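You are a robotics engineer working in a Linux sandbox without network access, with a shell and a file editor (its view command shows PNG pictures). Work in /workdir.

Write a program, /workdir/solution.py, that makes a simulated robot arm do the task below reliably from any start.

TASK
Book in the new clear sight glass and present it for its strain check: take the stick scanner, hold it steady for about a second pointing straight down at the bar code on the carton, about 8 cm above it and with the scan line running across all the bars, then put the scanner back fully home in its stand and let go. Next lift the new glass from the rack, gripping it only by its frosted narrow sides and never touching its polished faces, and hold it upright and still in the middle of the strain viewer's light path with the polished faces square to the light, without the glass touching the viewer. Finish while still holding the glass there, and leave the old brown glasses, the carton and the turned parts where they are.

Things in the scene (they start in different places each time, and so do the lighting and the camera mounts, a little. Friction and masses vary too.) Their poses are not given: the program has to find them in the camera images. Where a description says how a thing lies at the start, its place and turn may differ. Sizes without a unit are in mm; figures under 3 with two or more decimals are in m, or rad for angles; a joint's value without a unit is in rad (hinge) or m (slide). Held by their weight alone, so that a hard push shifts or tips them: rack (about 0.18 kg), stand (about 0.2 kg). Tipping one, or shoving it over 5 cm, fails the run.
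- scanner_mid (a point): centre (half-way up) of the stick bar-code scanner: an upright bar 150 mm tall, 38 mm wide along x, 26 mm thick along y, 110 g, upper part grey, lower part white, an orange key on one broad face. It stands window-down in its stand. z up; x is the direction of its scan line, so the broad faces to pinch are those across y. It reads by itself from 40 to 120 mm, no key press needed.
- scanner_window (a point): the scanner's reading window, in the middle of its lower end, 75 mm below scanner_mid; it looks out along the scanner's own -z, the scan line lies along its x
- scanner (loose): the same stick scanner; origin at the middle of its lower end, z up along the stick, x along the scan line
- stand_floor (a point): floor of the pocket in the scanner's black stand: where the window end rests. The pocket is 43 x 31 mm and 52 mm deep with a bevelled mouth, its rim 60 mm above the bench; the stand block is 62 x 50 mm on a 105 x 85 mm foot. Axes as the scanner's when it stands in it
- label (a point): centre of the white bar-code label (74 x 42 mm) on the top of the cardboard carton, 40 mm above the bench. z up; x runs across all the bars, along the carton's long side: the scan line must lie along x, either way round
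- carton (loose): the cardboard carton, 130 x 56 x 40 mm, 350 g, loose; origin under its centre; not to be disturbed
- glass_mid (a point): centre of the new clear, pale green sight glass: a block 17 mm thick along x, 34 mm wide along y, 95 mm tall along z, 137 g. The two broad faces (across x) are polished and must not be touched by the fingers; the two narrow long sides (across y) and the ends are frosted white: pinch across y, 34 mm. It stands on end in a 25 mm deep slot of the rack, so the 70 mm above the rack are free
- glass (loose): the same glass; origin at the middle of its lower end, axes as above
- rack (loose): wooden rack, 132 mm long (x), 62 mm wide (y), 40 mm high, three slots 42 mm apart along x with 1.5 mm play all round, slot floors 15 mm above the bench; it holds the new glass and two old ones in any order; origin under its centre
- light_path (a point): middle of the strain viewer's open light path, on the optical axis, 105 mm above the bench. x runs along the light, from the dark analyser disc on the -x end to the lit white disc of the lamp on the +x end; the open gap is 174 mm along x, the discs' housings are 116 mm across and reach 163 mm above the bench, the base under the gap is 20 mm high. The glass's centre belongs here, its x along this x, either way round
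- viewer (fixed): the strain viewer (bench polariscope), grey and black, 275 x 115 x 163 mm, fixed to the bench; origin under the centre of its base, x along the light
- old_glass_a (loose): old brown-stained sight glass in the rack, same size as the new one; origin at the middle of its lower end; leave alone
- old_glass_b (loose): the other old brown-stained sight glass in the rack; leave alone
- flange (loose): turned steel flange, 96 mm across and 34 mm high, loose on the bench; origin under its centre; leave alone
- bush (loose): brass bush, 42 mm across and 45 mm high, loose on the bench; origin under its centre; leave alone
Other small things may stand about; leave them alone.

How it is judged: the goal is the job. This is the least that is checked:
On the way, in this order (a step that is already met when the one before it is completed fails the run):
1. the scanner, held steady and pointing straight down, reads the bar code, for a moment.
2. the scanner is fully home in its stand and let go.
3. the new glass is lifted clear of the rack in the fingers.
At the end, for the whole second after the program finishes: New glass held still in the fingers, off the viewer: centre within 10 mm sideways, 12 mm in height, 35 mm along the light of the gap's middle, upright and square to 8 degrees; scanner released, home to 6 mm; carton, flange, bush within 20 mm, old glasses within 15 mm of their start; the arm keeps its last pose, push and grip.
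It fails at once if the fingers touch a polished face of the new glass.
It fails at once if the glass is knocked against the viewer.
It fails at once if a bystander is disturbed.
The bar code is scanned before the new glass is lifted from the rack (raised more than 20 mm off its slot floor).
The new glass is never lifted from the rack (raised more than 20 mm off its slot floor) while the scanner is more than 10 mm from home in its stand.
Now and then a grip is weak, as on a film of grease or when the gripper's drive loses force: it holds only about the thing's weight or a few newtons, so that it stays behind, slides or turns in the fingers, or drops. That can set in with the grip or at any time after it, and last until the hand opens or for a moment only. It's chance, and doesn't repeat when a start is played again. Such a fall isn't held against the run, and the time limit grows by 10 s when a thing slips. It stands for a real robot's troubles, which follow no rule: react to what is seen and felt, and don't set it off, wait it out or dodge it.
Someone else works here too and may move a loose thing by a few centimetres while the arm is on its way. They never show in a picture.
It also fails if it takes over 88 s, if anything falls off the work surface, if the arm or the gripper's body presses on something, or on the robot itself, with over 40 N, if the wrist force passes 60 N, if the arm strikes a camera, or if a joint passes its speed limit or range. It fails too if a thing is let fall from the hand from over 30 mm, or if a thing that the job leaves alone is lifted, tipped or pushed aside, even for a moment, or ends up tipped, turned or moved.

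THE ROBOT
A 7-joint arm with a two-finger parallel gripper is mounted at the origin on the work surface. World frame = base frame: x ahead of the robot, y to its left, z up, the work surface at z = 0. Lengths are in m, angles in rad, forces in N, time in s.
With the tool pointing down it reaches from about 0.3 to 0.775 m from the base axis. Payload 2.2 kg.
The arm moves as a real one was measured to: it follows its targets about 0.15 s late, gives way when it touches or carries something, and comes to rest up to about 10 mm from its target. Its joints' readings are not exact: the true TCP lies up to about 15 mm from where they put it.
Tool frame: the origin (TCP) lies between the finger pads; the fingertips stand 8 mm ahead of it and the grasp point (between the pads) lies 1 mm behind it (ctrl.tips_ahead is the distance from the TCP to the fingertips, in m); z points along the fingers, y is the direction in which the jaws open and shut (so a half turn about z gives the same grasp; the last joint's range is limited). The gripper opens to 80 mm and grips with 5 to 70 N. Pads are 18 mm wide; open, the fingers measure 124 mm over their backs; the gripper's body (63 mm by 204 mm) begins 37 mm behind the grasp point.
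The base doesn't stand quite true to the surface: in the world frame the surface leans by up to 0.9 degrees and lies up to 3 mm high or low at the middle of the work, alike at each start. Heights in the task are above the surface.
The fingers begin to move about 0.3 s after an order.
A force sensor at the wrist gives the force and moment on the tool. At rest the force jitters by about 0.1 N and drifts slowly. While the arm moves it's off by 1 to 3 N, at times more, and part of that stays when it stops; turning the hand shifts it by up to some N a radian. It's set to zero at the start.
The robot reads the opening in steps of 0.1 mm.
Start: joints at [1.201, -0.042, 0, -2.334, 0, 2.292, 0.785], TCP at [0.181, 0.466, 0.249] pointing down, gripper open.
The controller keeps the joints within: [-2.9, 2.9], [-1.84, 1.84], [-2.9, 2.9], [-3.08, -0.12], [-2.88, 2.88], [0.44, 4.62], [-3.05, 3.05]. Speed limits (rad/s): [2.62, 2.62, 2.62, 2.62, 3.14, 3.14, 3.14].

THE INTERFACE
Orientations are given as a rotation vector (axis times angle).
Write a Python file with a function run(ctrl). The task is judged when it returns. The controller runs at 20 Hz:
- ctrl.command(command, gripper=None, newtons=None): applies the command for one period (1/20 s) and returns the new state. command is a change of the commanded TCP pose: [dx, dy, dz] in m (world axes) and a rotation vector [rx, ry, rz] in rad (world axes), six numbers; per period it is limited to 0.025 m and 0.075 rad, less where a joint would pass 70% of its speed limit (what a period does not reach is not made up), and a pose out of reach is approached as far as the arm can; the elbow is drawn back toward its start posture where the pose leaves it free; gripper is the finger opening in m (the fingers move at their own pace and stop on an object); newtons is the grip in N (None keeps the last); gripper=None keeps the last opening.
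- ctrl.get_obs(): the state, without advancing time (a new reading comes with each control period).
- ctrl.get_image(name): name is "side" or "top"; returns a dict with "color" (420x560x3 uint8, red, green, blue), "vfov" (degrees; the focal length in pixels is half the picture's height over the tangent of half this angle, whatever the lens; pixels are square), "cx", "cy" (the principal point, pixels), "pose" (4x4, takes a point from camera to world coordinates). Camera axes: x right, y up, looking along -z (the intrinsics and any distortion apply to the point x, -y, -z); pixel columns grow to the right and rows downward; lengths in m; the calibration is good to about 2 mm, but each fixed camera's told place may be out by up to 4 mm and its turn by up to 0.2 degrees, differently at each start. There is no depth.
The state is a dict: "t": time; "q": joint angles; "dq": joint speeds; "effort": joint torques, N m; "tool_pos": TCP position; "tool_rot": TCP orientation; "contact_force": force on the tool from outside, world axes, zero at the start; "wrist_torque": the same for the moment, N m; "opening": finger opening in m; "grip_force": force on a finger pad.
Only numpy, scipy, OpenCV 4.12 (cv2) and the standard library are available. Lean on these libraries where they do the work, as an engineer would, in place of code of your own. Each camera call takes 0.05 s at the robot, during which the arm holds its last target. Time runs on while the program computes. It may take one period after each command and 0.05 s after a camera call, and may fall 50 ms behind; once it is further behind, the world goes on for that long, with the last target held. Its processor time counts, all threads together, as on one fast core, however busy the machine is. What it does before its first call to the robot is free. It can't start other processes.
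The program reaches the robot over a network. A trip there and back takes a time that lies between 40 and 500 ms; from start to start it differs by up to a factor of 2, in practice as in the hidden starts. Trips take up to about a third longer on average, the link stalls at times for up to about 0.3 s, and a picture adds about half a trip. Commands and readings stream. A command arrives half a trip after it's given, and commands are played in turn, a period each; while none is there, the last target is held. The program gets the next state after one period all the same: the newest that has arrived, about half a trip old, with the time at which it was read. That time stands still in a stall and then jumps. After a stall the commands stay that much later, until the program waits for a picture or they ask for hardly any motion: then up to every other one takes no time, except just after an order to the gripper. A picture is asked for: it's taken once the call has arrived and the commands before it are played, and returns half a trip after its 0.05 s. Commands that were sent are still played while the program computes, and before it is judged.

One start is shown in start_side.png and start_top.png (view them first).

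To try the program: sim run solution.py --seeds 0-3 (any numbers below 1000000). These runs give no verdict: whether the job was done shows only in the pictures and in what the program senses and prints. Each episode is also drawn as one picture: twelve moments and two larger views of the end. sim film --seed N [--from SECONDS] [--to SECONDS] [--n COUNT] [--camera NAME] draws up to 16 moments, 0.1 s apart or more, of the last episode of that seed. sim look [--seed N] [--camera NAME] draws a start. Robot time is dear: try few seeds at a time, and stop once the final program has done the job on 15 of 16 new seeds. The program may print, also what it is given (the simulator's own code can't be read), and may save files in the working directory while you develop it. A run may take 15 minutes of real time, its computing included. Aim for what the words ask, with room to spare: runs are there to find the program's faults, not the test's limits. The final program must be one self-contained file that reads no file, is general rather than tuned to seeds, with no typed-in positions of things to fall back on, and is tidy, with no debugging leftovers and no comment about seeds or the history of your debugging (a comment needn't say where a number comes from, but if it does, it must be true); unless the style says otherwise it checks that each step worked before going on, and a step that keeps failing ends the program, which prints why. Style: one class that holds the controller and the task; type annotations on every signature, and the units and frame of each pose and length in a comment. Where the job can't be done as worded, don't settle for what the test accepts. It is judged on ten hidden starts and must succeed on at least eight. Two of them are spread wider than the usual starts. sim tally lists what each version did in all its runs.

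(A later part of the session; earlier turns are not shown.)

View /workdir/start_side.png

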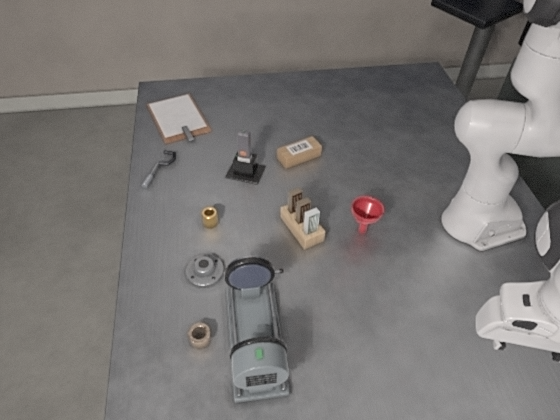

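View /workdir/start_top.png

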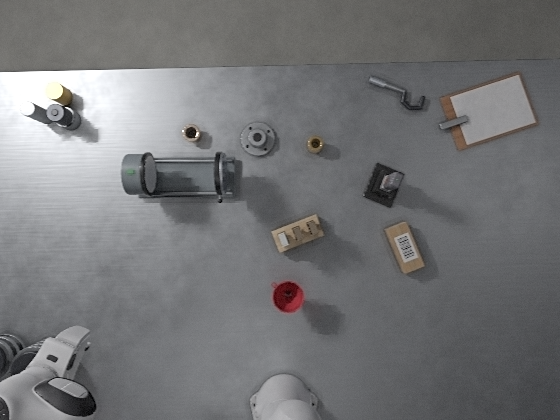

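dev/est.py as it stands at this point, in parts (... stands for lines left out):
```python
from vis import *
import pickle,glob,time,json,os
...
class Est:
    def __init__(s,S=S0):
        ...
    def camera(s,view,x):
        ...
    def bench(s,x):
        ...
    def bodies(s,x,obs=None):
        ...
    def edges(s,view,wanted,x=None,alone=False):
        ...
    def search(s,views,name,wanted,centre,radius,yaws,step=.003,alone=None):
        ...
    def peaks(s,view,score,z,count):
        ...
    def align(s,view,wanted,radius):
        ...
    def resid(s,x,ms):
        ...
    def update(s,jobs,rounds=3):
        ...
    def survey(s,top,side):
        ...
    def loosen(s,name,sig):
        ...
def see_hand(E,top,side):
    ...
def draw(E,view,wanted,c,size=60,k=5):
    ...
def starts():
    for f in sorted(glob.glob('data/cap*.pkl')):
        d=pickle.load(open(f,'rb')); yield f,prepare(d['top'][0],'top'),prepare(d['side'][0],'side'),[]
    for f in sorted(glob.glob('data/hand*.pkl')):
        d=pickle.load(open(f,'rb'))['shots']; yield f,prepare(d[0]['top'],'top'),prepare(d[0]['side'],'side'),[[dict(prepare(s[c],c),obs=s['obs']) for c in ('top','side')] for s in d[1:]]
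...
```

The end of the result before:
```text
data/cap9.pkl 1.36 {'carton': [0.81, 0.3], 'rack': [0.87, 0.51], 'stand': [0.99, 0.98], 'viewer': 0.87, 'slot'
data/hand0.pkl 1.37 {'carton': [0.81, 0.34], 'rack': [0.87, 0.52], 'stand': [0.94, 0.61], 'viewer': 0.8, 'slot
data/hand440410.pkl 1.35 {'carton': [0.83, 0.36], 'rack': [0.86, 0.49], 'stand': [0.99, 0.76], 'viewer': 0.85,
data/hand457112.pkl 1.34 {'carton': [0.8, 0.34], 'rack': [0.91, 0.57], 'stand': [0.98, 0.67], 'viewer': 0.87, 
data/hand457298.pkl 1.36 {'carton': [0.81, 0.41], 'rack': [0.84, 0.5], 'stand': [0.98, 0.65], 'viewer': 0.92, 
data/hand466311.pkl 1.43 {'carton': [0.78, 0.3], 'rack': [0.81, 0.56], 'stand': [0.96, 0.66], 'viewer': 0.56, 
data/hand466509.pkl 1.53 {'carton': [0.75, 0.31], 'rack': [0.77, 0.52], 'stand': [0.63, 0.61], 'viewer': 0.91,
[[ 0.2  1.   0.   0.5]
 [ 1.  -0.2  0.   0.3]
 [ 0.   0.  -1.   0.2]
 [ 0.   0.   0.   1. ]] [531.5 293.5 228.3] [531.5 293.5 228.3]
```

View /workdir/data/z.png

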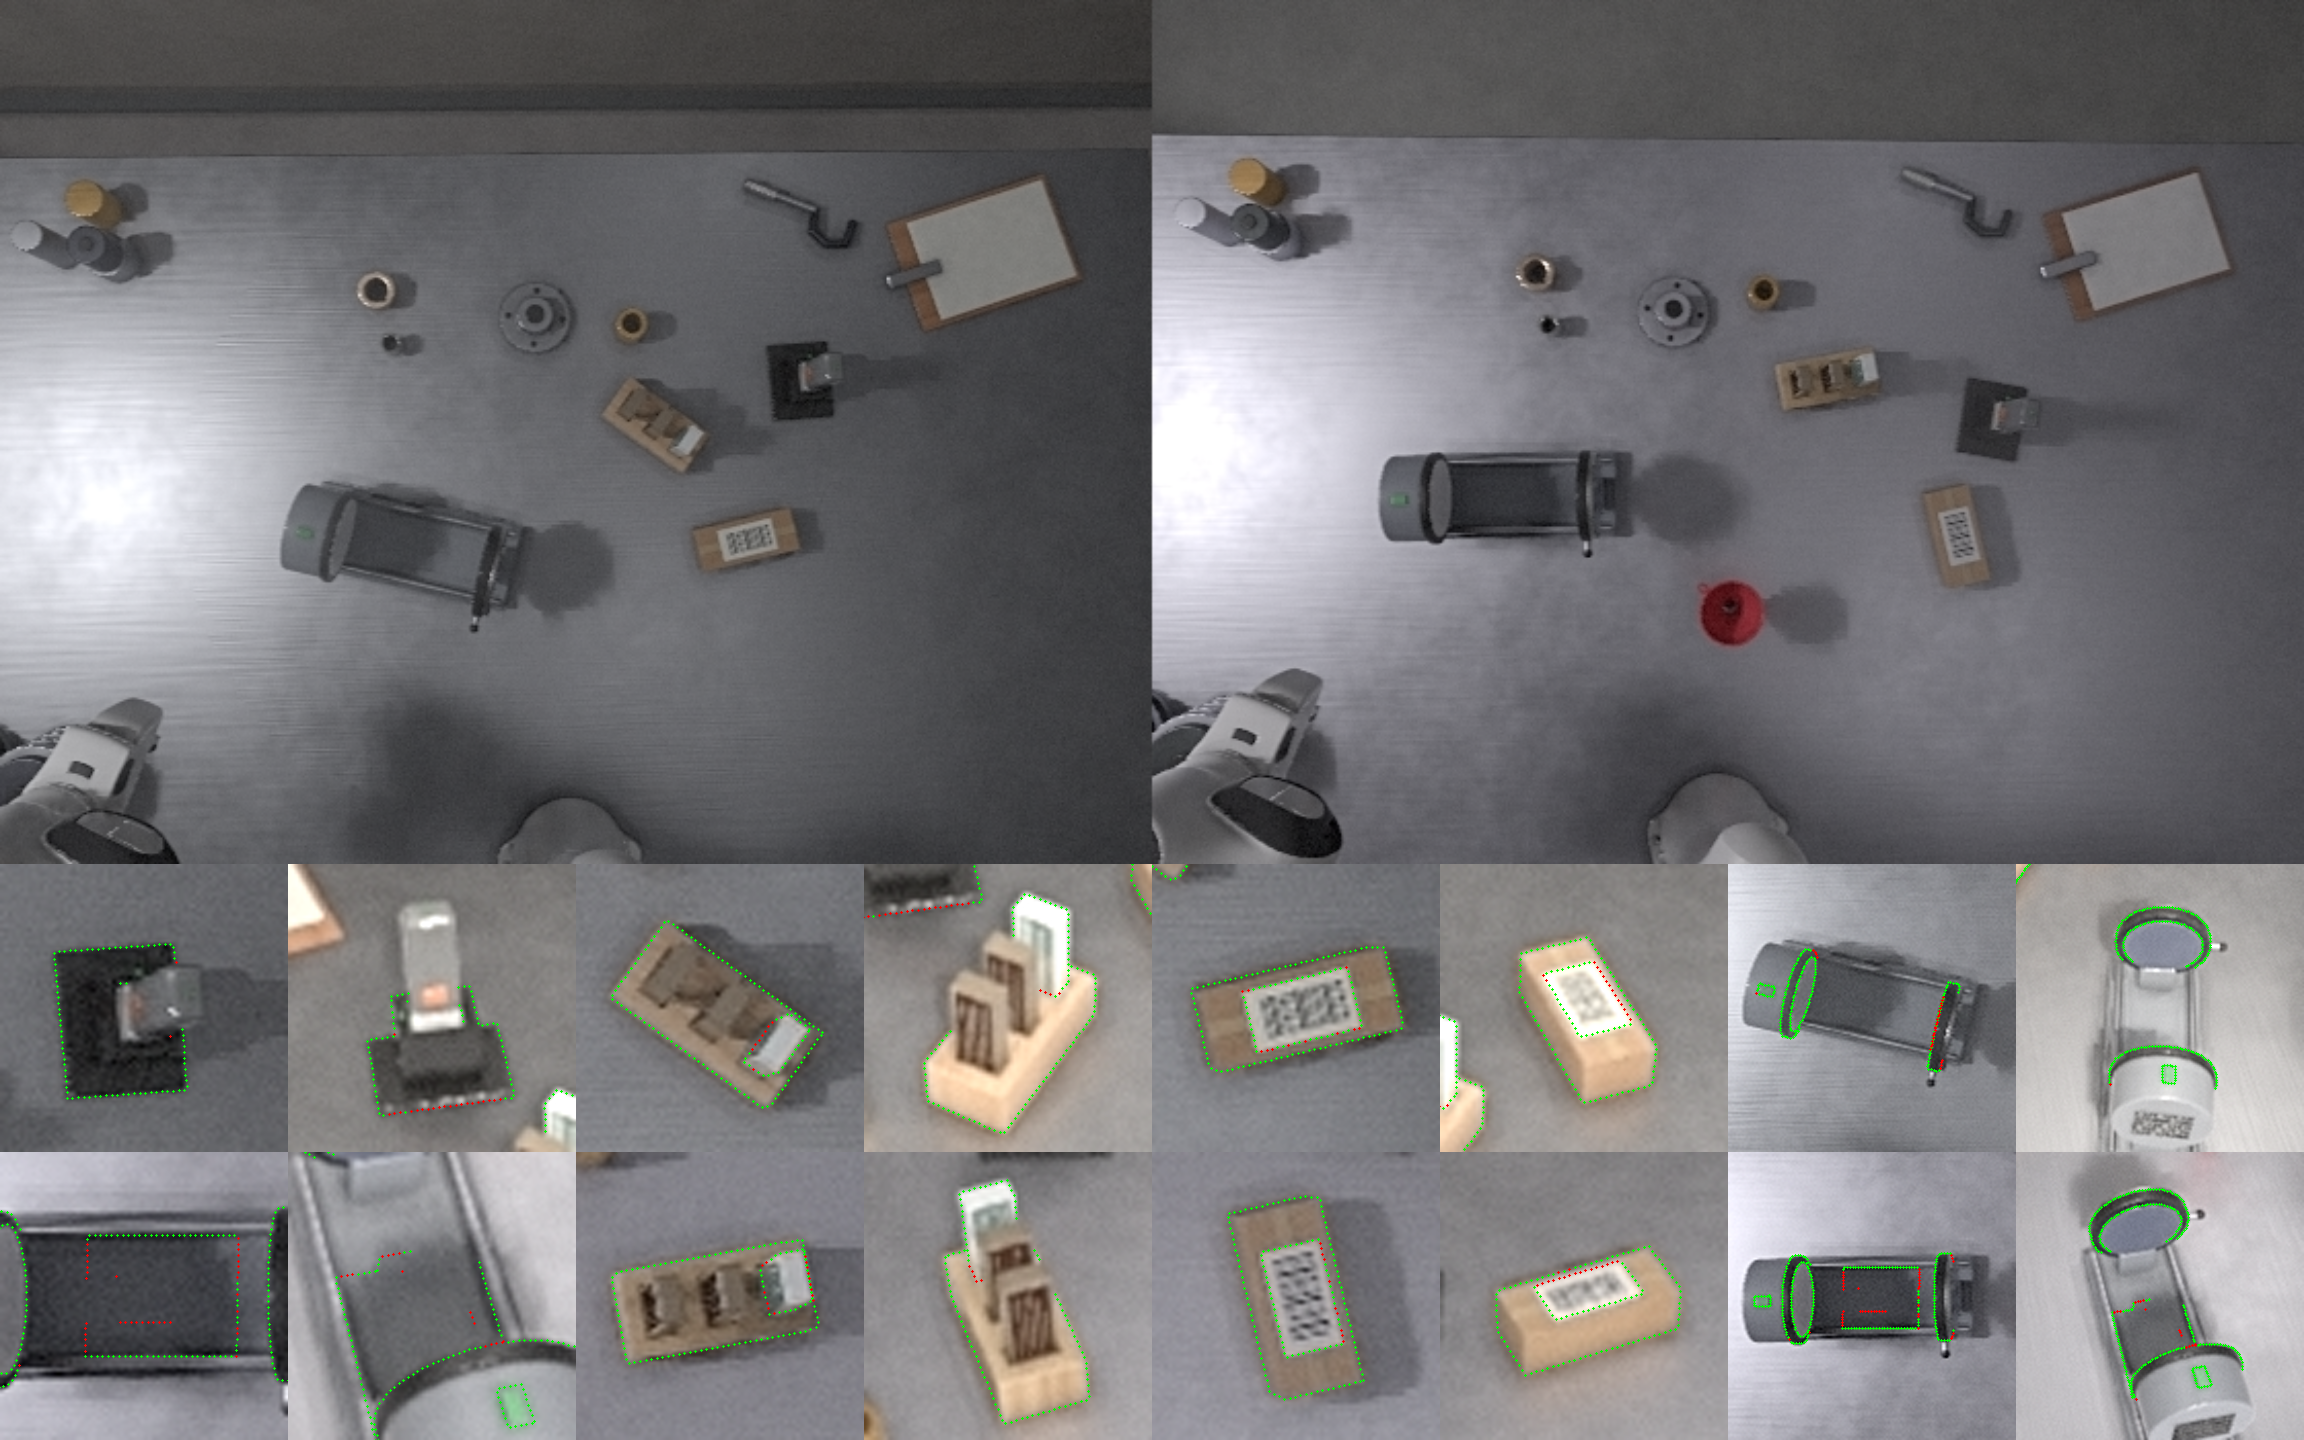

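```bash
cd /workdir; cat > solution.py <<'E'
"""Book in a sight glass: scan the carton, put the scanner home, present the glass in the strain viewer.

Things and the hand are found by fitting simple solids to edges in the two cameras. One Kalman filter holds
the poses of the things, the cameras' errors, the bench's lean and the joints' offsets, so that hand and
things are measured in the same frame.

Units: m, rad, N, s, and px in pictures. A pose is a 4x4 matrix that takes points from a body's frame to the
world frame, unless another parent frame is named. Body frames are those of the task description.
"""
from __future__ import annotations

from typing import Any, Callable, Sequence

import cv2
import numpy as np
from scipy.spatial import ConvexHull
from scipy.spatial.transform import Rotation

Array = np.ndarray
Record = dict[str, Any]
Scene = dict[str, tuple[str, Array]]  # body name -> (model name, world pose)
Cue = tuple[int, int]  # picture channel, and +1 / -1 if it is higher / lower inside an outline than outside

DEG = np.pi / 180
PERIOD = 0.05  # s


# ---------------------------------------------------------------- geometry

def pose(xyz: Sequence[float] = (0, 0, 0), rotvec: Sequence[float] = (0, 0, 0)) -> Array:
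    """Pose from a translation (m) and a rotation vector (rad), both in the parent frame."""
    frame = np.eye(4)
    frame[:3, :3] = cv2.Rodrigues(np.array(rotvec, float))[0]
    frame[:3, 3] = xyz
    return frame


def planar(place: Sequence[float]) -> Array:
    """Pose from x, y (m) and yaw (rad) in the parent frame."""
    return pose((place[0], place[1], 0), (0, 0, place[2]))


def apply(frame: Array, points: Array) -> Array:
    """Points (m) taken from a body's frame to its parent's."""
    return points @ frame[:3, :3].T + frame[:3, 3]


def difference(goal: Array, start: Array) -> Array:
    """Translation (m) and rotation vector (rad), in world axes, that lead from one pose to another."""
    return np.r_[goal[:3, 3] - start[:3, 3], Rotation.from_matrix(goal[:3, :3] @ start[:3, :3].T).as_rotvec()]


def displaced(start: Array, change: Array) -> Array:
    """A pose shifted (m) and turned about its own origin (rad), in world axes."""
    frame = pose(start[:3, 3] + change[:3], change[3:])
    frame[:3, :3] = frame[:3, :3] @ start[:3, :3]
    return frame


def raised(frame: Array, height: float) -> Array:
    """A pose shifted along world z (m)."""
    return pose((0, 0, height)) @ frame


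def grid(radius: float, step: float) -> Array:
    """Square grid of 2-D offsets about zero, in the unit of the arguments."""
    ticks = np.arange(-round(radius / step), round(radius / step) + 1) * step
    return np.stack(np.meshgrid(ticks, ticks), -1).reshape(-1, 2)


# Modified Denavit-Hartenberg rows of the arm: a (m), d (m), alpha (quarter turns).
DH = ((0, .333, 0), (0, 0, -1), (0, .316, 1), (.0825, 0, 1), (-.0825, .384, -1), (0, 0, 1), (.088, 0, 1))
LINKS = [pose((a, 0, 0), (alpha * np.pi / 2, 0, 0)) @ pose((0, 0, d)) for a, d, alpha in DH]
TOOL = pose((0, 0, .2112), (0, 0, -np.pi / 4))  # TCP in link 7's frame
HALF_TURN = pose(rotvec=(0, 0, np.pi))
DOWN = pose(rotvec=(np.pi, 0, 0))  # a tool that points down, in an upright frame


def arm_frames(joints: Array) -> list[Array]:
    """World poses of links 1 to 7 and of the TCP for the joint angles (rad)."""
    frames = [np.eye(4)]
    for link, angle in zip(LINKS, joints):
        frames.append(frames[-1] @ link @ pose(rotvec=(0, 0, angle)))
    return frames[1:] + [frames[-1] @ TOOL]


# ---------------------------------------------------------------- models (m, in each body's own frame)

BRIGHTNESS, WARMTH, GREENNESS = range(3)
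LIGHT, DARK, WARM, COOL, GREEN = (BRIGHTNESS, 1), (BRIGHTNESS, -1), (WARMTH, 1), (WARMTH, -1), (GREENNESS, 1)


def box(size: Sequence[float], bottom: float = 0.0, x: float = 0.0, y: float = 0.0) -> Array:
    """Corners (m, body frame) of a box whose lower face is centred on (x, y, bottom)."""
    return np.array([(i, j, k) for i in (-.5, .5) for j in (-.5, .5) for k in (0, 1)]) * size + (x, y, bottom)


def drum(centre: Sequence[float], axis: Sequence[float], radius: float, length: float) -> Array:
    """Rim points (m, body frame) of a cylinder that runs from a centre along an axis."""
    turn = np.linspace(0, 2 * np.pi, 28, endpoint=False)
    rim = np.array([(radius * np.cos(a), radius * np.sin(a), z) for z in (0, length) for a in turn])
    return Rotation.align_vectors([axis], [(0, 0, 1)])[0].apply(rim) + centre


def mirrored(points: Sequence[Sequence[float]]) -> Array:
    """Points (m, body frame) together with their mirror images across x = 0."""
    return np.vstack([points, np.multiply(points, (-1, 1, 1))])


def solid(corners: Array, *cues: Cue, shade: str = "", span: tuple[float, float] = (-np.inf, np.inf)) -> Record:
    """A convex part. Its outline shows the cues where its z (m, body frame) lies within the span.

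    A part without cues only hides others. No edge shows between parts of the same shade.
    """
    planes = np.unique(ConvexHull(corners).equations.round(5), axis=0)
    return dict(corners=corners, planes=planes, cues=cues, shade=shade, span=span)


LIGHT_AXIS = .105  # m above the bench
ALONG_X = (1, 0, 0)
SWITCH = (.122, 0, .162)  # m, the viewer's green switch; the viewer's frame lies under the gap's middle
MODELS = {
    "stand": [solid(box((.105, .085, .005)), DARK, shade="black"),
              solid(box((.062, .050, .060)), DARK, shade="black")],
    "scanner": [solid(box((.038, .026, .058)), LIGHT),
                solid(box((.036, .024, .092), .058), DARK, span=(0, .0581))],
    "carton": [solid(box((.130, .056, .040)), WARM),
               solid(box((.074, .042, .0004), .040), LIGHT, COOL)],
    "rack": [solid(box((.132, .062, .040)), WARM)],
    "glass": [solid(box((.017, .034, .095)), LIGHT)],
    "old": [solid(box((.017, .034, .095)))],
    "viewer": [solid(drum((-.101, 0, LIGHT_AXIS), ALONG_X, .056, .014), DARK, span=(.07, 1)),
               solid(drum((-.087, 0, LIGHT_AXIS), ALONG_X, .047, .0005), COOL, span=(.07, 1)),
               solid(drum((.0888, 0, LIGHT_AXIS), ALONG_X, .048, .0005), LIGHT),
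               solid(drum((.0893, 0, LIGHT_AXIS), ALONG_X, .0565, .0092), DARK, span=(.07, 1)),
               solid(drum((.0985, 0, LIGHT_AXIS), ALONG_X, .054, .05)),
               solid(box((.019, .012, .001), SWITCH[2], SWITCH[0]), GREEN)],
    # The gripper's body in the tool frame, one finger from its pad, and the wrist's dark cap in link 6's frame.
    "hand": [solid(mirrored([(.0173, .0909, -.0388), (.0167, .1003, -.0468), (.0209, .0977, -.0847),
                             (.0160, .0900, -.0980), (.0165, -.0938, -.0386), (.0156, -.1003, -.0479),
                             (.0178, -.0965, -.0849), (.0160, -.0900, -.0980)]),
                   LIGHT, shade="white", span=(-.08, 1))],
    "finger": [solid(mirrored([(.0087, .0081, .0048), (.0078, .0124, .0106), (.0119, .0269, -.0360),
                               (.0093, .0120, -.0368)]), LIGHT, shade="white"),
               solid(box((.0162, .0078, .016), -.0087, y=.0039), DARK)],
    "cap": [solid(drum((.0892, .071, .0015), (.197, 1, .049), .0343, .001), DARK)],
}
HAND = ("hand", "left finger", "right finger")


# ---------------------------------------------------------------- pictures

EDGE_WIDTH = np.array([1.0, 2.0, 2.0])  # px from an edge at which each channel is read; colour is blurred
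EDGE_STEP = np.array([.16, .16, .10])  # a clear step in each channel, as a share of the brightness


def make_view(name: str, image: Record, obs: Record) -> Record:
    """A picture as brightness, warmth and greenness, with its camera (z ahead, y down) and the arm's state."""
    red, green, blue = cv2.split(image["color"].astype(np.float32))
    grey = cv2.GaussianBlur(.299 * red + .587 * green + .114 * blue, (0, 0), .6)
    return dict(name=name, obs=obs, channels=np.dstack([grey, red - blue, green - (red + blue) / 2]),
                focal=grey.shape[0] / 2 / np.tan(image["vfov"] * DEG / 2),
                centre=np.array([image["cx"], image["cy"]]), pose=image["pose"] @ np.diag([1., -1, -1, 1]))


def project(view: Record, camera: Array, points: Array) -> Array:
    """Pixels of world points (m) for a camera pose."""
    local = (points - camera[:3, 3]) @ camera[:3, :3]
    return view["centre"] + view["focal"] * local[..., :2] / local[..., 2:]


def read(view: Record, pixels: Array) -> Array:
    """The three channels at fractional pixels, given as an array (..., n, 2)."""
    flat = pixels.reshape(-1, pixels.shape[-2], 2).astype(np.float32)
    values = cv2.remap(view["channels"], flat, None, cv2.INTER_LINEAR, borderMode=cv2.BORDER_REPLICATE)
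    return values.reshape(*pixels.shape[:-1], 3)


def depth_behind(part: Record, frame: Array, eye: Array, points: Array) -> Array:
    """How far (m) behind each world point the eye's ray enters a part; negative in front, inf if it misses."""
    rays = (points - eye) @ frame[:3, :3]
    normals, offsets = part["planes"][:, :3], part["planes"][:, 3]
    slope = rays @ normals.T + 1e-12
    hit = -(normals @ ((eye - frame[:3, 3]) @ frame[:3, :3]) + offsets + 1e-4) / slope
    enter = np.where(slope < 0, hit, -np.inf).max(1)
    leave = np.where(slope > 0, hit, np.inf).min(1)
    return np.where(enter < leave, (enter - 1) * np.linalg.norm(rays, axis=1), np.inf)


def outline(view: Record, camera: Array, scene: Scene, wanted: Sequence[str]) -> Record:
    """Samples on the visible outlines of bodies: place (m, body frame), pixel, outward normal and cue."""
    parts = [(name, part, frame, project(view, camera, apply(frame, part["corners"])))
             for name, (model, frame) in scene.items() for part in MODELS[model]]
    bounds = np.array([(corners.min(0), corners.max(0)) for *_, corners in parts])
    size = np.array(view["channels"].shape[1::-1])
    rows = []
    for index, (name, part, frame, corners) in enumerate(parts):
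        if name not in wanted or not part["cues"]:
            continue
        ring = cv2.convexHull(corners.astype(np.float32), returnPoints=False)[:, 0]
        ring = np.append(ring, ring[0])
        sides = np.diff(corners[ring], axis=0)
        lengths = np.linalg.norm(sides, axis=1) + 1e-9
        ends = np.cumsum(lengths)
        along = np.arange(.7, ends[-1], 1.4)
        side = np.searchsorted(ends, along)
        rest = ((ends[side] - along) / lengths[side])[:, None]
        local = part["corners"][ring[side]] * rest + part["corners"][ring[side + 1]] * (1 - rest)
        normal = (sides / lengths[:, None])[side][:, ::-1] * (1, -1)
        world = apply(frame, local)
        pixel = project(view, camera, world)
        keep = (local[:, 2] > part["span"][0]) & (local[:, 2] < part["span"][1])
        keep &= ((pixel > 4) & (pixel < size - 5)).all(1)
        overlaps = ((bounds[:, 0] < bounds[index, 1]) & (bounds[:, 1] > bounds[index, 0])).all(1)
        overlaps[index] = False
        for _, other, other_frame, _ in (parts[k] for k in np.flatnonzero(overlaps)):
            alike = part["shade"] and part["shade"] == other["shade"]
            keep &= depth_behind(other, other_frame, camera[:3, 3], world) > (1.0 if alike else -.002)
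        count = int(keep.sum())
        rows += [dict(body=np.full(count, name), local=local[keep], pixel=pixel[keep], normal=normal[keep],
                      channel=np.full(count, channel), sign=np.full(count, sign)) for channel, sign in part["cues"]]
    return {key: np.concatenate([row[key] for row in rows]) for key in rows[0]}


def contrast(view: Record, edges: Record, shifts: Array) -> tuple[Array, Array]:
    """The step across each outline sample for each shift (px): raw, and as a strength from -1 to 1."""
    across = edges["normal"] * EDGE_WIDTH[edges["channel"], None]
    inside, outside = read(view, edges["pixel"] + shifts - across), read(view, edges["pixel"] + shifts + across)
    step = (inside - outside)[..., np.arange(len(across)), edges["channel"]] * edges["sign"]
    level = (inside[..., BRIGHTNESS] + outside[..., BRIGHTNESS]) / 2 + 10
    return step, np.tanh(step / level / EDGE_STEP[edges["channel"]])


def agreement(view: Record, edges: Record, shifts: Array) -> Array:
    """How well an outline fits the picture, from -1 to 1, for each shift (px); 0 if it is hidden."""
    if len(edges["sign"]) < 8:
        return np.zeros(len(shifts))
    return contrast(view, edges, shifts[:, None])[1].mean(1)


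def match(view: Record, edges: Record, radius: float) -> Record:
    """Slide an outline by up to a radius (px) to its best fit, then find the edge next to each sample."""
    shifts = grid(radius, 1.0)
    shift = shifts[agreement(view, edges, shifts).argmax()]
    offsets = np.arange(-7, 8) * .25
    step, strength = contrast(view, edges, shift + offsets[:, None, None] * edges["normal"])
    peak = step.argmax(0)
    crest = np.maximum(step - .7 * step.max(0), 0) + 1e-9
    found = offsets @ crest / crest.sum(0)
    quality = np.where((peak > 0) & (peak < len(offsets) - 1), strength[peak, np.arange(len(peak))], 0).clip(0)
    return dict(edges, view=view, seen=edges["pixel"] + shift + found[:, None] * edges["normal"],
                weight=(quality / EDGE_WIDTH[edges["channel"]]) ** 2,
                members={name: edges["body"] == name for name in np.unique(edges["body"])})


def blurred(picture: Array, sigma: float) -> Array:
    """Gaussian blur with a width in px."""
    return cv2.GaussianBlur(picture, (0, 0), sigma)


# ---------------------------------------------------------------- what is estimated and what is handled

# The filter's state and each part's prior spread (m, rad).
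SPREAD = {
    "top": [.0025] * 3 + [.12 * DEG] * 3,  # error of the camera's told pose: shift, turn, world axes
    "side": [.0025] * 3 + [.12 * DEG] * 3,
    "bench": [.002, .5 * DEG, .5 * DEG],  # height at the middle of the work, lean about world x and y
    "joints": [.5 * DEG] * 7,  # true angles less the readings
    "play": [.0005] * 3 + [.1 * DEG] * 3,  # hand error that the joints leave unexplained, tool frame, per look
    "stand": [.02, .02, .2],  # x, y, yaw on the bench
    "rack": [.02, .02, .2],
    "carton": [.02, .02, .2],
    "viewer": [.02, .02, .2],
    "scanner": [.001, .001, .0003, .3 * DEG, .3 * DEG, 1 * DEG],  # shift and turn from its mount, own frame
    "glass": [.0007, .0007, .0003, .3 * DEG, .3 * DEG, 1 * DEG],
}
ENDS = np.cumsum([len(spread) for spread in SPREAD.values()])
PART = {name: slice(end - len(spread), end) for (name, spread), end in zip(SPREAD.items(), ENDS)}
GRIP_SPREAD = [.0015, .0002, .002, .2 * DEG, 1.5 * DEG, .3 * DEG]  # a thing between the pads, its own frame
WORK_MIDDLE = .5  # m along world x, about which the bench leans
SLOT_PITCH = .042  # m along the rack's x

# Lengths in m along the thing's z: the grip lies `grip` below its top, its holder's floor and rim lie
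# `floor` and `rim` above the bench, and `width` is what the jaws close on.
THINGS = {
    "scanner": dict(holder="stand", height=.150, width=.026, grip=.025, floor=.008, rim=.060),
    "glass": dict(holder="rack", height=.095, width=.034, grip=.023, floor=.015, rim=.040),
}
CONTENTS = {"stand": ("stand", "scanner"), "rack": ("rack", "glass"), "carton": ("carton",), "viewer": ("viewer",)}
LABEL_HEIGHT = .040  # m above the bench
SCAN_RANGE = .080  # m from label to window
CLEAR_HEIGHT = .190  # m, world z above everything on the bench
OPEN = .075  # m between the pads
GRIP_FORCE = 40.0  # N
FAST, SLOW = .30, .06  # m/s, mean speeds
TURN_RATE = .85  # rad/s, mean
SEEN = .5  # least agreement of an outline that counts as found
TRIES = 4


class SightGlassJob:
    """Holds the controller, the estimate of the scene and the steps of the task."""

    def __init__(self, ctrl: Any) -> None:
        self.ctrl = ctrl
        self.obs: Record = ctrl.get_obs()
        self.state = np.zeros(ENDS[-1])
        self.covariance = np.diag(np.concatenate(list(SPREAD.values())) ** 2)
        self.slot = 0  # the new glass's slot: -1, 0 or 1 along the rack's x
        self.mounts: dict[str, tuple[str, Array]] = {}  # thing -> (parent, its pose in the parent's frame)
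        self.sent = pose(self.obs["tool_pos"], self.obs["tool_rot"])  # commanded TCP pose, as the robot reads it
        self.goal = self.sent.copy()  # wanted true TCP pose
        self.trim = np.zeros(6)  # integral action: commanded less wanted pose (m, rad, world axes)
        self.held: str | None = None

    # ------------------------------------------------------------ the estimate

    def camera(self, view: Record, state: Array) -> Array:
        """World pose of a view's camera."""
        return displaced(view["pose"], state[PART[view["name"]]])

    def scene(self, state: Array, obs: Record) -> Scene:
        """Every modelled body with its world pose."""
        height, roll, pitch = state[PART["bench"]]
        bench = pose((WORK_MIDDLE, 0, height), (roll, pitch, 0)) @ pose((-WORK_MIDDLE, 0, 0))
        scene = {name: (name, bench @ planar(state[PART[name]])) for name in CONTENTS}
        for slot in {-1, 0, 1} - {self.slot}:
            scene[f"old {slot}"] = "old", scene["rack"][1] @ pose((SLOT_PITCH * slot, 0, THINGS["glass"]["floor"]))
        links = arm_frames(obs["q"] + state[PART["joints"]])
        hand = links[7] @ pose(*state[PART["play"]].reshape(2, 3))
        jaw = pose((0, obs["opening"] / 2, 0))
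        scene.update({"hand": ("hand", hand), "cap": ("cap", hand @ np.linalg.inv(links[7]) @ links[5]),
                      "left finger": ("finger", hand @ jaw), "right finger": ("finger", hand @ HALF_TURN @ jaw)})
        for name, (parent, mount) in self.mounts.items():
            base = bench if parent == "bench" else scene[parent][1]
            scene[name] = name, base @ mount @ pose(*state[PART[name]].reshape(2, 3))
        return scene

    def where(self, name: str) -> Array:
        """World pose of a body now."""
        return self.scene(self.state, self.obs)[name][1]

    def seat(self, thing: str) -> Array:
        """Pose of a thing that is home, in its holder's frame."""
        return pose((SLOT_PITCH * self.slot if thing == "glass" else 0, 0, THINGS[thing]["floor"]))

    def restart(self, name: str, value: Array | float, spread: Sequence[float]) -> None:
        """Forget what is known of a part of the state and give it a new value and spread (m, rad)."""
        part = PART[name]
        self.state[part] = value
        self.covariance[part, :] = self.covariance[:, part] = 0
        self.covariance[part, part] = np.diag(np.square(spread))

    def mount(self, thing: str, parent: str, frame: Array, spread: Sequence[float]) -> None:
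        """From now on a thing moves with a parent, at a pose in the parent's frame."""
        self.mounts[thing] = parent, frame
        self.restart(thing, 0, spread)

    def edges(self, view: Record, wanted: Sequence[str]) -> Record:
        """The expected outlines of bodies in a view."""
        return outline(view, self.camera(view, self.state), self.scene(self.state, view["obs"]), wanted)

    def fit_of(self, view: Record, wanted: Sequence[str]) -> float:
        """Agreement of the bodies' expected outlines with a view."""
        return float(agreement(view, self.edges(view, wanted), grid(.5, .5)).max())

    def residuals(self, state: Array, matches: list[Record]) -> Array:
        """Distance (px) of each outline sample from the edge found for it."""
        scene = self.scene(state, matches[0]["view"]["obs"])
        distances = []
        for found in matches:
            world = np.empty_like(found["local"])
            for name, members in found["members"].items():
                world[members] = apply(scene[name][1], found["local"][members])
            pixels = project(found["view"], self.camera(found["view"], state), world)
            distances.append(((pixels - found["seen"]) * found["normal"]).sum(1))
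        return np.concatenate(distances)

    def refine(self, sightings: list[tuple[Record, Sequence[str], float]], rounds: int = 2) -> None:
        """Robust iterated Kalman update from (view, bodies, search radius in px) taken at one arm pose."""
        prior, information = self.state.copy(), np.linalg.inv(self.covariance)
        for index in range(rounds):
            outlines = [(view, self.edges(view, wanted), radius) for view, wanted, radius in sightings]
            matches = [match(view, edges, 0 if index else radius)
                       for view, edges, radius in outlines if len(edges["sign"])]
            if not matches:
                return
            misses = self.residuals(self.state, matches)
            slopes = np.array([self.residuals(self.state + 1e-5 * unit, matches) - misses
                               for unit in np.eye(len(prior))]).T / 1e-5
            trust = weights = np.concatenate([found["weight"] for found in matches])
            for _ in range(6):
                total = information + slopes.T @ (weights[:, None] * slopes)
                change = np.linalg.solve(total, information @ (prior - self.state) - slopes.T @ (weights * misses))
                weights = trust / (1 + ((misses + slopes @ change) / .6) ** 2)
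            self.state += change
            self.covariance = np.linalg.inv(total)

    # ------------------------------------------------------------ looking

    def pictures(self) -> tuple[Record, Record]:
        """The top and side views of the resting arm."""
        top = self.ctrl.get_image("top")
        self.obs = self.ctrl.get_obs()
        return make_view("top", top, self.obs), make_view("side", self.ctrl.get_image("side"), self.obs)

    def candidates(self, view: Record, score: Array, height: float, count: int, taken: list[Array]) -> list[Array]:
        """World x, y (m) of a score picture's peaks at a height (m), within reach and off the taken x, y."""
        camera = self.camera(view, self.state)
        pixels = np.dstack(np.indices(score.shape)[::-1])
        rays = np.dstack([(pixels - view["centre"]) / view["focal"], np.ones(score.shape)]) @ camera[:3, :3].T
        places = (camera[:3, 3] + rays * ((height - camera[2, 3]) / rays[..., 2:]))[..., :2]
        reach = np.linalg.norm(places, axis=2)
        usable = (reach > .26) & (reach < .84) & (places[..., 0] > .15)
        places, score = places[usable], score[usable]
        peaks = []
        for place in taken:
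            score[np.linalg.norm(places - place, axis=1) < .065] = -np.inf
        for _ in range(count):
            peaks.append(places[score.argmax()])
            score[np.linalg.norm(places - peaks[-1], axis=1) < .06] = -np.inf
        return peaks

    def search(self, view: Record, name: str, guesses: Sequence[Array], radius: float,
               alone: bool = False) -> tuple[float, Array]:
        """Best agreement and x, y, yaw (m, rad, on the bench) of a thing within a radius (m) of some guesses."""
        best = -np.inf, guesses[0]
        moves = np.pad(grid(radius, .003), ((0, 0), (0, 1)))
        camera, state = self.camera(view, self.state), self.state.copy()
        wanted = [body for body in CONTENTS[name] if body == name or self.mounts.get(body, ("",))[0] == name]
        for guess in guesses:
            state[PART[name]] = guess
            scene = self.scene(state, view["obs"])
            edges = outline(view, camera, {body: scene[body] for body in wanted} if alone else scene, wanted)
            middle = np.r_[guess[:2], .04]
            scores = agreement(view, edges, project(view, camera, middle + moves) - project(view, camera, middle))
            if scores.max() > best[0]:
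                best = float(scores.max()), guess + moves[scores.argmax()]
        return best

    def find(self, top: Record, name: str, guesses: Sequence[Array], radius: float) -> Array:
        """Find a thing afresh within a radius (m) of guesses of x, y, yaw; returns its world x, y (m)."""
        score, place = self.search(top, name, guesses, radius, alone=True)
        if score < SEEN:
            raise RuntimeError(f"the {name} cannot be found")
        self.restart(name, place, SPREAD[name])
        return place[:2]

    def survey(self) -> None:
        """Find everything on the bench while the arm is out of the way."""
        top, side = self.pictures()
        grey, warmth, green = cv2.split(top["channels"])
        self.mount("scanner", "stand", self.seat("scanner"), SPREAD["scanner"])

        switch = self.candidates(top, blurred(green, 1.5) - blurred(green, 8), SWITCH[2], 1, [])[0]
        self.find(top, "viewer", [np.r_[switch - SWITCH[0] * np.array([np.cos(yaw), np.sin(yaw)]), yaw]
                                  for yaw in np.arange(0, 360, 3) * DEG], .009)
        taken = list(apply(self.where("viewer"), np.array([(x, 0, 0) for x in np.linspace(-.08, .12, 5)]))[:, :2])

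        wood = np.clip((warmth - np.median(warmth)) / (grey + 10), 0, .25) * (green > -.1 * grey)
        wood = blurred(cv2.morphologyEx(wood, cv2.MORPH_CLOSE, np.ones((19, 19), np.uint8)), 14)
        black = blurred(np.log(grey + 10), 25) - blurred(np.log(grey + 10), 9)
        for name, score, count in (("carton", wood, 4), ("rack", wood, 3), ("stand", black, 4)):
            guesses = [np.r_[place, yaw] for place in self.candidates(top, score, .03, count, taken)
                       for yaw in np.arange(0, 180, 7.5) * DEG]
            taken.append(self.find(top, name, guesses, .036))

        tops = np.array([(SLOT_PITCH * slot, 0, THINGS["glass"]["floor"] + THINGS["glass"]["height"])
                         for slot in (-1, 0, 1)])
        colours = read(top, project(top, self.camera(top, self.state), apply(self.where("rack"), tops)))
        self.slot = int(np.argmax(colours[:, BRIGHTNESS] - colours[:, WARMTH])) - 1
        self.mount("glass", "rack", self.seat("glass"), SPREAD["glass"])
        everything = [body for bodies in CONTENTS.values() for body in bodies]
        self.refine([(top, everything, 0), (side, everything, 5)], rounds=4)

    def calibrate(self) -> None:
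        """Show the hand broadside to the cameras, over the rack, for a first measure of the joints' offsets."""
        showing = self.where("glass") @ DOWN
        showing[2, 3] = CLEAR_HEIGHT + .02
        self.move(self.either_way(showing), FAST, opening=OPEN)
        self.rest(.5)
        top, side = self.pictures()
        self.refine([(top, ["cap"], 14), (side, HAND, 12)], rounds=3)
        if min(self.fit_of(top, ["cap"]), self.fit_of(side, HAND)) < .4:
            raise RuntimeError("the hand cannot be found in the pictures")

    def follow(self, side: Record, name: str) -> None:
        """Look for a loose thing round its last place, in case someone has moved it."""
        last = self.state[PART[name]].copy()
        score, place = self.search(side, name, [last + (0, 0, turn * DEG) for turn in range(-24, 25, 6)], .06)
        if score < SEEN - .1:
            raise RuntimeError(f"the {name} is no longer to be seen")
        if np.linalg.norm(place[:2] - last[:2]) > .005 or abs(place[2] - last[2]) > 7 * DEG:
            print(f"{self.obs['t']:.1f} s: the {name} has moved")
            self.restart(name, place, SPREAD[name])
        else:
            self.covariance[PART[name], PART[name]] += np.diag(np.square([.001, .001, .5 * DEG]))

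    def follow_held(self, side: Record, thing: str) -> None:
        """Look for the held thing in the fingers, in case it has slid or turned about the pinch."""
        camera, scene = self.camera(side, self.state), self.scene(self.state, side["obs"])
        hand, expected = scene["hand"][1], scene[thing][1]
        slides = np.array([(x, 0, z) for x in np.arange(-2, 3) * .003 for z in np.arange(-4, 15) * .0025])
        best = self.fit_of(side, [thing]) + .08, expected
        for turn in np.arange(-30, 31, 3) * DEG:
            turned = hand @ pose(rotvec=(0, turn, 0)) @ np.linalg.inv(hand) @ expected
            moves = slides @ hand[:3, :3].T
            shifts = project(side, camera, turned[:3, 3] + moves) - project(side, camera, turned[:3, 3])
            scores = agreement(side, outline(side, camera, {**scene, thing: (thing, turned)}, [thing]), shifts)
            if scores.max() > best[0]:
                best = scores.max(), pose(moves[scores.argmax()]) @ turned
        if best[1] is not expected:
            print(f"{self.obs['t']:.1f} s: the {thing} has shifted in the fingers")
            self.mount(thing, "hand", np.linalg.inv(hand) @ best[1], 2 * np.array(GRIP_SPREAD))
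        else:
            self.covariance[PART[thing], PART[thing]] += np.diag(np.square([.0005, 0, .001, 0, .5 * DEG, 0]))

    def look(self, name: str) -> Record:
        """Measure the hand, what it holds and one thing on the bench; returns the side view."""
        top, side = self.pictures()
        self.restart("play", 0, SPREAD["play"])
        if name != "viewer":
            self.follow(side, name)
        if self.held:
            self.follow_held(side, self.held)
        wanted = [body for body in CONTENTS[name] if body == name or self.mounts[body][0] == name]
        sightings = [(top, ["cap"], 2), (side, ["cap"], 1), (side, HAND, 1), (side, wanted, 0)]
        self.refine(sightings + ([(side, [self.held], 0)] if self.held else []), rounds=3)
        return side

    # ------------------------------------------------------------ moving

    def tcp(self) -> Array:
        """True world pose of the TCP, from the latest joint readings."""
        return arm_frames(self.obs["q"] + self.state[PART["joints"]])[7]

    def step(self, gain: Array | float = 0.0, opening: float | None = None) -> None:
        """Command the goal for one period; the gain (6x6 or a number) feeds the pose error into the trim."""
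        change = difference(displaced(self.goal, self.trim), self.sent)
        change /= max(1, np.linalg.norm(change[:3]) / .025, np.linalg.norm(change[3:]) / .075)
        self.sent = displaced(self.sent, change)
        last = self.obs["t"]
        self.obs = self.ctrl.command(change, opening, None if opening is None else GRIP_FORCE)
        if self.obs["t"] > last:
            self.trim += np.dot(gain, difference(self.goal, self.tcp()))
            self.trim = np.clip(self.trim, -np.repeat([.03, .08], 3), np.repeat([.03, .08], 3))

    def rest(self, seconds: float) -> None:
        """Hold the commanded pose."""
        for _ in range(round(seconds / PERIOD)):
            self.step()

    def move(self, goal: Array, speed: float, opening: float | None = None, limit: float = 15.0) -> bool:
        """Go straight to a TCP pose at a mean speed (m/s); False if a force over the limit (N) stopped it."""
        start, path = self.goal, difference(goal, self.goal)
        length, angle = np.linalg.norm(path[:3]), np.linalg.norm(path[3:])
        duration = max(length / speed, angle / TURN_RATE, np.sqrt(length / .2), .2)
        gain = np.zeros((6, 6))
        if speed <= SLOW and angle < 3 * DEG and length > .003:
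            gain = .1 * np.eye(6)
            gain[:3, :3] -= .1 * np.outer(path[:3], path[:3]) / length ** 2
        force = self.obs["contact_force"]
        for share in np.linspace(0, 1, int(duration / PERIOD) + 2)[1:]:
            self.goal = displaced(start, path * share ** 2 * (3 - 2 * share))
            self.step(gain, opening)
            opening = None
            if np.linalg.norm(self.obs["contact_force"] - force) > limit:
                self.goal = self.tcp()
                self.rest(.3)
                return False
        return True

    def settle(self, tolerance: float = .0008, seconds: float = 2.0) -> None:
        """Trim the command until the TCP rests within a tolerance (m) of the goal, or the time is up."""
        self.rest(.2)
        calm = 0
        for _ in range(round(seconds / PERIOD)):
            self.step(.11)
            error = difference(self.goal, self.tcp())
            close = np.linalg.norm(error[:3]) < tolerance and np.linalg.norm(error[3:]) < tolerance / .1
            calm = calm + 1 if close else 0
            if calm >= 3:
                break

    def either_way(self, goal: Array, pivot: Array | None = None) -> Array:
        """A TCP pose or its half turn about the z of a pivot (world pose), whichever suits the last joint."""
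        pivot = goal if pivot is None else pivot
        options = [goal, pivot @ HALF_TURN @ np.linalg.inv(pivot) @ goal]
        swing = np.arctan2(goal[1, 3], goal[0, 3]) - np.arctan2(self.goal[1, 3], self.goal[0, 3])
        turns = np.array([difference(option, self.goal)[5] for option in options])
        wrists = np.abs(self.obs["q"][6] + swing - turns)
        costs = 10 * (wrists > 2.5) + (np.abs(turns) if self.held else wrists)
        return options[int(costs.argmin())]

    def carrying(self, target: Array) -> Array:
        """TCP pose that brings the held thing to a world pose, either way round."""
        scene = self.scene(self.state, self.obs)
        return self.either_way(target @ np.linalg.inv(scene[self.held][1]) @ scene["hand"][1], target)

    def jaws(self, opening: float) -> None:
        """Order an opening (m) and wait for the fingers to come to rest."""
        self.step(opening=opening)
        self.rest(.4)
        readings = []
        for _ in range(round(2.5 / PERIOD)):
            self.step()
            readings.append((self.obs["t"], self.obs["opening"]))
            earlier = [gap for time, gap in readings if time <= self.obs["t"] - .15]
            if earlier and abs(earlier[-1] - self.obs["opening"]) < .0003:
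                break

    def has(self, thing: str) -> bool:
        """Whether the jaws stand at the thing's width."""
        return abs(self.obs["opening"] - THINGS[thing]["width"]) < .004

    # ------------------------------------------------------------ the task

    def approach(self, name: str, aim: Callable[[], Array], speed: float = FAST) -> Record:
        """Go to a TCP pose that depends on a thing, until a fresh look agrees; returns the last side view."""
        for _ in range(TRIES):
            self.move(aim(), speed)
            self.settle(.003, 1.0)
            side = self.look(name)
            miss = difference(aim(), self.goal)
            if np.linalg.norm(miss[:3]) < .005 and np.linalg.norm(miss[3:]) < 3 * DEG:
                return side
        raise RuntimeError(f"the hand cannot be lined up with the {name}")

    def grasp_pose(self, thing: str) -> Array:
        """TCP pose that pinches an upright thing near its top."""
        size = THINGS[thing]
        return self.either_way(self.where(thing) @ pose((0, 0, size["height"] - size["grip"])) @ DOWN)

    def take(self, thing: str) -> bool:
        """Grip a thing and lift it out of its holder; False, with the hand open above it, if that failed."""
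        size = THINGS[thing]
        hover = size["grip"] + .03
        self.approach(size["holder"], lambda: raised(self.grasp_pose(thing), hover))
        if self.move(self.grasp_pose(thing), SLOW, limit=6):
            self.settle(.0015, 1.0)
            self.look(size["holder"])
            if np.linalg.norm(difference(self.grasp_pose(thing), self.goal)[:3]) < .004:
                self.move(self.grasp_pose(thing), SLOW)
                self.settle()
                self.jaws(0)
        if not self.has(thing):
            self.jaws(OPEN)
            self.move(raised(self.goal, hover), SLOW)
            return False

        inside = np.linalg.inv(self.where("hand")) @ self.where(thing)
        square = Rotation.align_vectors([(0, np.sign(inside[1, 1]), 0)], [inside[:3, 1]])[0]
        inside = pose(rotvec=square.as_rotvec()) @ inside
        inside[1, 3] = 0
        self.mount(thing, "hand", inside, GRIP_SPREAD)
        self.held = thing
        self.move(raised(self.goal, size["rim"] - size["floor"] + .015), SLOW)
        self.rest(.3)
        if self.has(thing):
            self.look(size["holder"])
        if not self.has(thing):
            print(f"{self.obs['t']:.1f} s: the {thing} stayed behind")
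            self.held = None
            self.mount(thing, size["holder"], self.seat(thing), SPREAD[thing])
            self.move(raised(self.goal, .02), SLOW, opening=OPEN)
            return False
        return True

    def scan(self) -> None:
        """Hold the scanner over the label."""
        def aim() -> Array:
            return self.carrying(self.where("carton") @ pose((0, 0, LABEL_HEIGHT + SCAN_RANGE)))

        self.move(raised(self.goal, .135 - self.where("scanner")[2, 3]), FAST)
        self.move(raised(aim(), .015), FAST)
        for _ in range(TRIES):
            self.approach("carton", aim)
            self.move(aim(), SLOW)
            self.settle(.0015)
            self.rest(1.2)
            self.look("carton")
            miss = difference(aim(), self.tcp())
            if np.linalg.norm(miss[:3]) < .005 and np.linalg.norm(miss[3:]) < 3 * DEG:
                return
        raise RuntimeError("the scanner cannot be held over the label")

    def put_back(self, thing: str) -> None:
        """Lower the held thing into its holder and let go."""
        size = THINGS[thing]
        depth = size["rim"] - size["floor"]

        def aim(height: float) -> Array:
            return self.carrying(self.where(size["holder"]) @ self.seat(thing) @ pose((0, 0, height)))

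        self.move(raised(self.goal, .135 - self.where(thing)[2, 3]), FAST)
        self.move(aim(.127), FAST)
        for _ in range(TRIES):
            self.approach(size["holder"], lambda: aim(depth + .02))
            self.move(aim(depth + .005), SLOW)
            self.settle()
            self.move(aim(-.003), .035, limit=4)
            self.rest(.3)
            if self.tcp()[2, 3] - aim(0)[2, 3] < .004:
                break
            self.move(raised(self.goal, .02), SLOW)
        else:
            raise RuntimeError(f"the {thing} does not go into its {size['holder']}")
        self.jaws(OPEN)
        self.held = None
        self.mount(thing, size["holder"], self.seat(thing), SPREAD[thing])
        self.move(raised(self.goal, size["grip"] + .035), 2 * SLOW)
        self.rest(.3)
        self.look(size["holder"])

    def present(self) -> None:
        """Carry the glass over the viewer and lower it into the light path."""
        bottom = LIGHT_AXIS - THINGS["glass"]["height"] / 2

        def aim(height: float) -> Array:
            return self.carrying(self.where("viewer") @ pose((0, 0, height)))

        self.move(raised(self.goal, CLEAR_HEIGHT - self.where("glass")[2, 3]), FAST / 2)
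        self.move(aim(CLEAR_HEIGHT), FAST)
        self.move(aim(bottom + .04), FAST / 2)
        self.approach("viewer", lambda: aim(bottom), FAST / 2)
        self.move(aim(bottom), SLOW)
        self.settle()
        self.rest(.5)
        self.look("viewer")

    def perform(self) -> None:
        """The whole job; raises RuntimeError with the reason when a step keeps failing."""
        self.survey()
        self.calibrate()
        if not any(self.take("scanner") for _ in range(TRIES)):
            raise RuntimeError("the scanner cannot be picked up")
        self.scan()
        self.put_back("scanner")
        over = self.grasp_pose("glass")
        over[2, 3] = self.goal[2, 3]
        self.move(over, FAST)
        if not any(self.take("glass") for _ in range(TRIES)):
            raise RuntimeError("the glass cannot be picked up")
        self.present()


def run(ctrl: Any) -> None:
    """Entry point: do the job, or print why it could not be done."""
    try:
        SightGlassJob(ctrl).perform()
        print("done: the glass is held in the light path")
    except RuntimeError as reason:
        print(f"stopped: {reason}")
E
cat > dev/tail.py <<'E'

# ---- development recorder
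import pickle as _pk, traceback as _tb
_J=SightGlassJob; _REC=dict(steps=[],looks=[]); _raw=[]
_mv=make_view
def make_view(name,image,obs):
    v=_mv(name,image,obs); _raw.append(image); return v
def _snap(s): return dict(state=s.state.copy(),covariance=s.covariance.copy(),mounts=dict(s.mounts),slot=s.slot,held=s.held,obs=s.obs,goal=s.goal.copy())
_ph=['']
def _wrap(n):
    f=getattr(_J,n)
    def g(s,*a,**k):
        if n=='step':
            try: return f(s,*a,**k)
            finally: _REC['steps'].append((s.obs,s.goal.copy(),s.tcp(),s.trim.copy(),_ph[-1]))
        if n=='pictures':
            r=f(s); _REC['looks'].append(dict(top=_raw[-2],side=_raw[-1],before=_snap(s),phase=_ph[-1])); return r
        lab=n+':'+','.join(x for x in a if isinstance(x,str)); _ph.append(lab); t=s.obs['t']; nl=len(_REC['looks'])
        try: return f(s,*a,**k)
        finally:
            _ph.pop()
            for L in _REC['looks'][nl:]: L.setdefault('after',_snap(s))
            if n!='look': _REC.setdefault('times',[]).append(f"{lab}{t:.0f}-{s.obs['t']:.0f}")
    setattr(_J,n,g)
for _n in 'step pictures survey calibrate look take scan put_back present locate_fallen recover'.split():
    if hasattr(_J,_n): _wrap(_n)
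_run=run
def run(ctrl):
    try: _run(ctrl)
    except Exception: print(_tb.format_exc())
    k=int(abs(_REC['looks'][0]['top']['pose'][0,3])*1e6)
    S=_REC['steps']; held=[o['grip_force'] for o,*_ in S if o['grip_force']>0]
    print('id',k,' '.join(_REC.get('times',[])))
    _pk.dump(_REC,open(f'/workdir/data/run{k}.pkl','wb'))
E
cat > dev/go.sh <<'E'
cd /workdir; cat solution.py dev/tail.py > dev/dev_solution.py; sim run dev/dev_solution.py --seeds $1 | grep -v -E "drawn|printed"
E
cat > dev/off.py <<'E'
import sys,pickle,glob,time; sys.path.insert(0,'/workdir')
from solution import *
class Fake:
    def __init__(s,top,side,obs): s.i=dict(top=top,side=side); s.o=obs
    def get_obs(s): return s.o
    def get_image(s,n): return s.i[n]
def starts():
    for f in sorted(glob.glob('data/cap*.pkl')):
        d=pickle.load(open(f,'rb')); yield f,Fake(d['top'][0],d['side'][0],d['obs'])
    for f in sorted(glob.glob('data/hand*.pkl')):
        d=pickle.load(open(f,'rb'))['shots'][0]; yield f,Fake(d['top'],d['side'],d['obs'])
    for f in sorted(glob.glob('data/run*.pkl')):
        d=pickle.load(open(f,'rb'))['looks'][0]; yield f,Fake(d['top'],d['side'],d['before']['obs'])
if __name__=='__main__':
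  for f,c in starts():
    J=SightGlassJob(c); t=time.time(); J.survey(); t=time.time()-t; V=J.pictures()
    print(f,round(t,2),' '.join(f"{k} {J.fit_of(V[0],[k]):.2f}/{J.fit_of(V[1],[k]):.2f}" for k in ('stand','scanner','rack','glass','carton','viewer')),(J.state[PART['scanner']][:2]*1e3).round(1))
E
OMP_NUM_THREADS=1 python3 dev/off.py
```

```text
data/cap0.pkl 2.46 stand 1.00/0.61 scanner 0.25/0.50 rack 0.88/0.83 glass 0.98/0.79 carton 0.84/0.78 viewer 0.93/0.82 [-0.3 -0.5]
data/cap1.pkl 2.51 stand 0.99/0.91 scanner 0.17/0.89 rack 0.90/0.87 glass 0.60/0.51 carton 0.84/0.76 viewer 0.83/0.78 [ 0.1 -1. ]
data/cap10.pkl 2.96 stand 0.99/0.72 scanner 0.64/0.61 rack 0.91/0.83 glass 0.96/0.89 carton 0.82/0.70 viewer 0.84/0.75 [-0.2  0.7]
data/cap11.pkl 2.89 stand 1.00/0.92 scanner 0.40/0.81 rack 0.92/0.83 glass 0.92/0.88 carton 0.83/0.71 viewer 0.93/0.79 [-0.3 -0.6]
data/cap12.pkl 3.02 stand 1.00/0.91 scanner 0.88/0.84 rack 0.87/0.75 glass 0.96/0.98 carton 0.79/0.77 viewer 0.88/0.85 [-0.5  0.9]
data/cap13.pkl 2.75 stand 0.99/0.99 scanner 0.27/0.89 rack 0.86/0.80 glass 0.79/0.77 carton 0.79/0.71 viewer 0.89/0.83 [ 0.  -0.8]
data/cap2.pkl 2.36 stand 1.00/0.93 scanner 0.69/0.89 rack 0.87/0.81 glass 0.98/0.92 carton 0.82/0.76 viewer 0.91/0.83 [-0.4  0.9]
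data/cap3.pkl 2.69 stand 0.99/0.66 scanner 0.81/0.59 rack 0.91/0.83 glass 0.90/0.86 carton 0.84/0.72 viewer 0.90/0.82 [0.  0.8]
data/cap4.pkl 2.7 stand 1.00/0.77 scanner 0.92/0.74 rack 0.91/0.88 glass 0.98/0.92 carton 0.80/0.77 viewer 0.93/0.86 [-0.5 -0.6]
data/cap5.pkl 2.98 stand 0.99/0.89 scanner 0.86/0.82 rack 0.88/0.71 glass 0.85/0.96 carton 0.79/0.71 viewer 0.87/0.84 [0.1 1. ]
data/cap6.pkl 2.44 stand 0.99/0.84 scanner 0.19/0.71 rack 0.79/0.79 glass 0.87/0.84 carton 0.73/0.71 viewer 0.86/0.85 [-0.1 -0.8]
data/cap7.pkl 2.64 stand 0.99/0.86 scanner 0.61/0.63 rack 0.91/0.86 glass 0.80/0.88 carton 0.84/0.72 viewer 0.94/0.83 [-0.1  1. ]
data/cap8.pkl 2.43 stand 1.00/0.90 scanner 0.17/0.53 rack 0.89/0.80 glass 0.73/0.86 carton 0.83/0.75 viewer 0.94/0.78 [ 0.  -0.7]
data/cap9.pkl 3.03 stand 0.99/0.93 scanner 0.48/0.51 rack 0.87/0.82 glass 0.82/0.93 carton 0.83/0.75 viewer 0.88/0.79 [-0.  -0.4]
data/hand0.pkl 2.95 stand 1.00/0.93 scanner 0.69/0.90 rack 0.87/0.81 glass 0.98/0.93 carton 0.82/0.76 viewer 0.91/0.83 [-0.4  0.9]
data/hand440410.pkl 2.89 stand 1.00/0.94 scanner 0.75/0.87 rack 0.87/0.68 glass 0.99/0.85 carton 0.84/0.70 viewer 0.86/0.80 [-0.2  0.9]
data/hand457112.pkl 2.33 stand 0.98/0.81 scanner 0.97/0.79 rack 0.91/0.86 glass 0.96/0.77 carton 0.81/0.78 viewer 0.88/0.84 [-0.4 -0.4]
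data/hand457298.pkl 2.6 stand 0.99/0.91 scanner 0.60/0.95 rack 0.85/0.81 glass 0.89/0.75 carton 0.83/0.76 viewer 0.92/0.79 [-0.5  0.7]
data/hand466311.pkl 2.27 stand 0.99/0.54 scanner 0.27/0.51 rack 0.81/0.83 glass 0.95/0.96 carton 0.80/0.75 viewer 0.76/0.84 [-0.2 -0.6]
data/hand466509.pkl 2.03 stand 0.98/0.96 scanner 0.42/0.56 rack 0.79/0.86 glass 0.84/0.95 carton 0.76/0.73 viewer 0.93/0.85 [0.  0.6]
```

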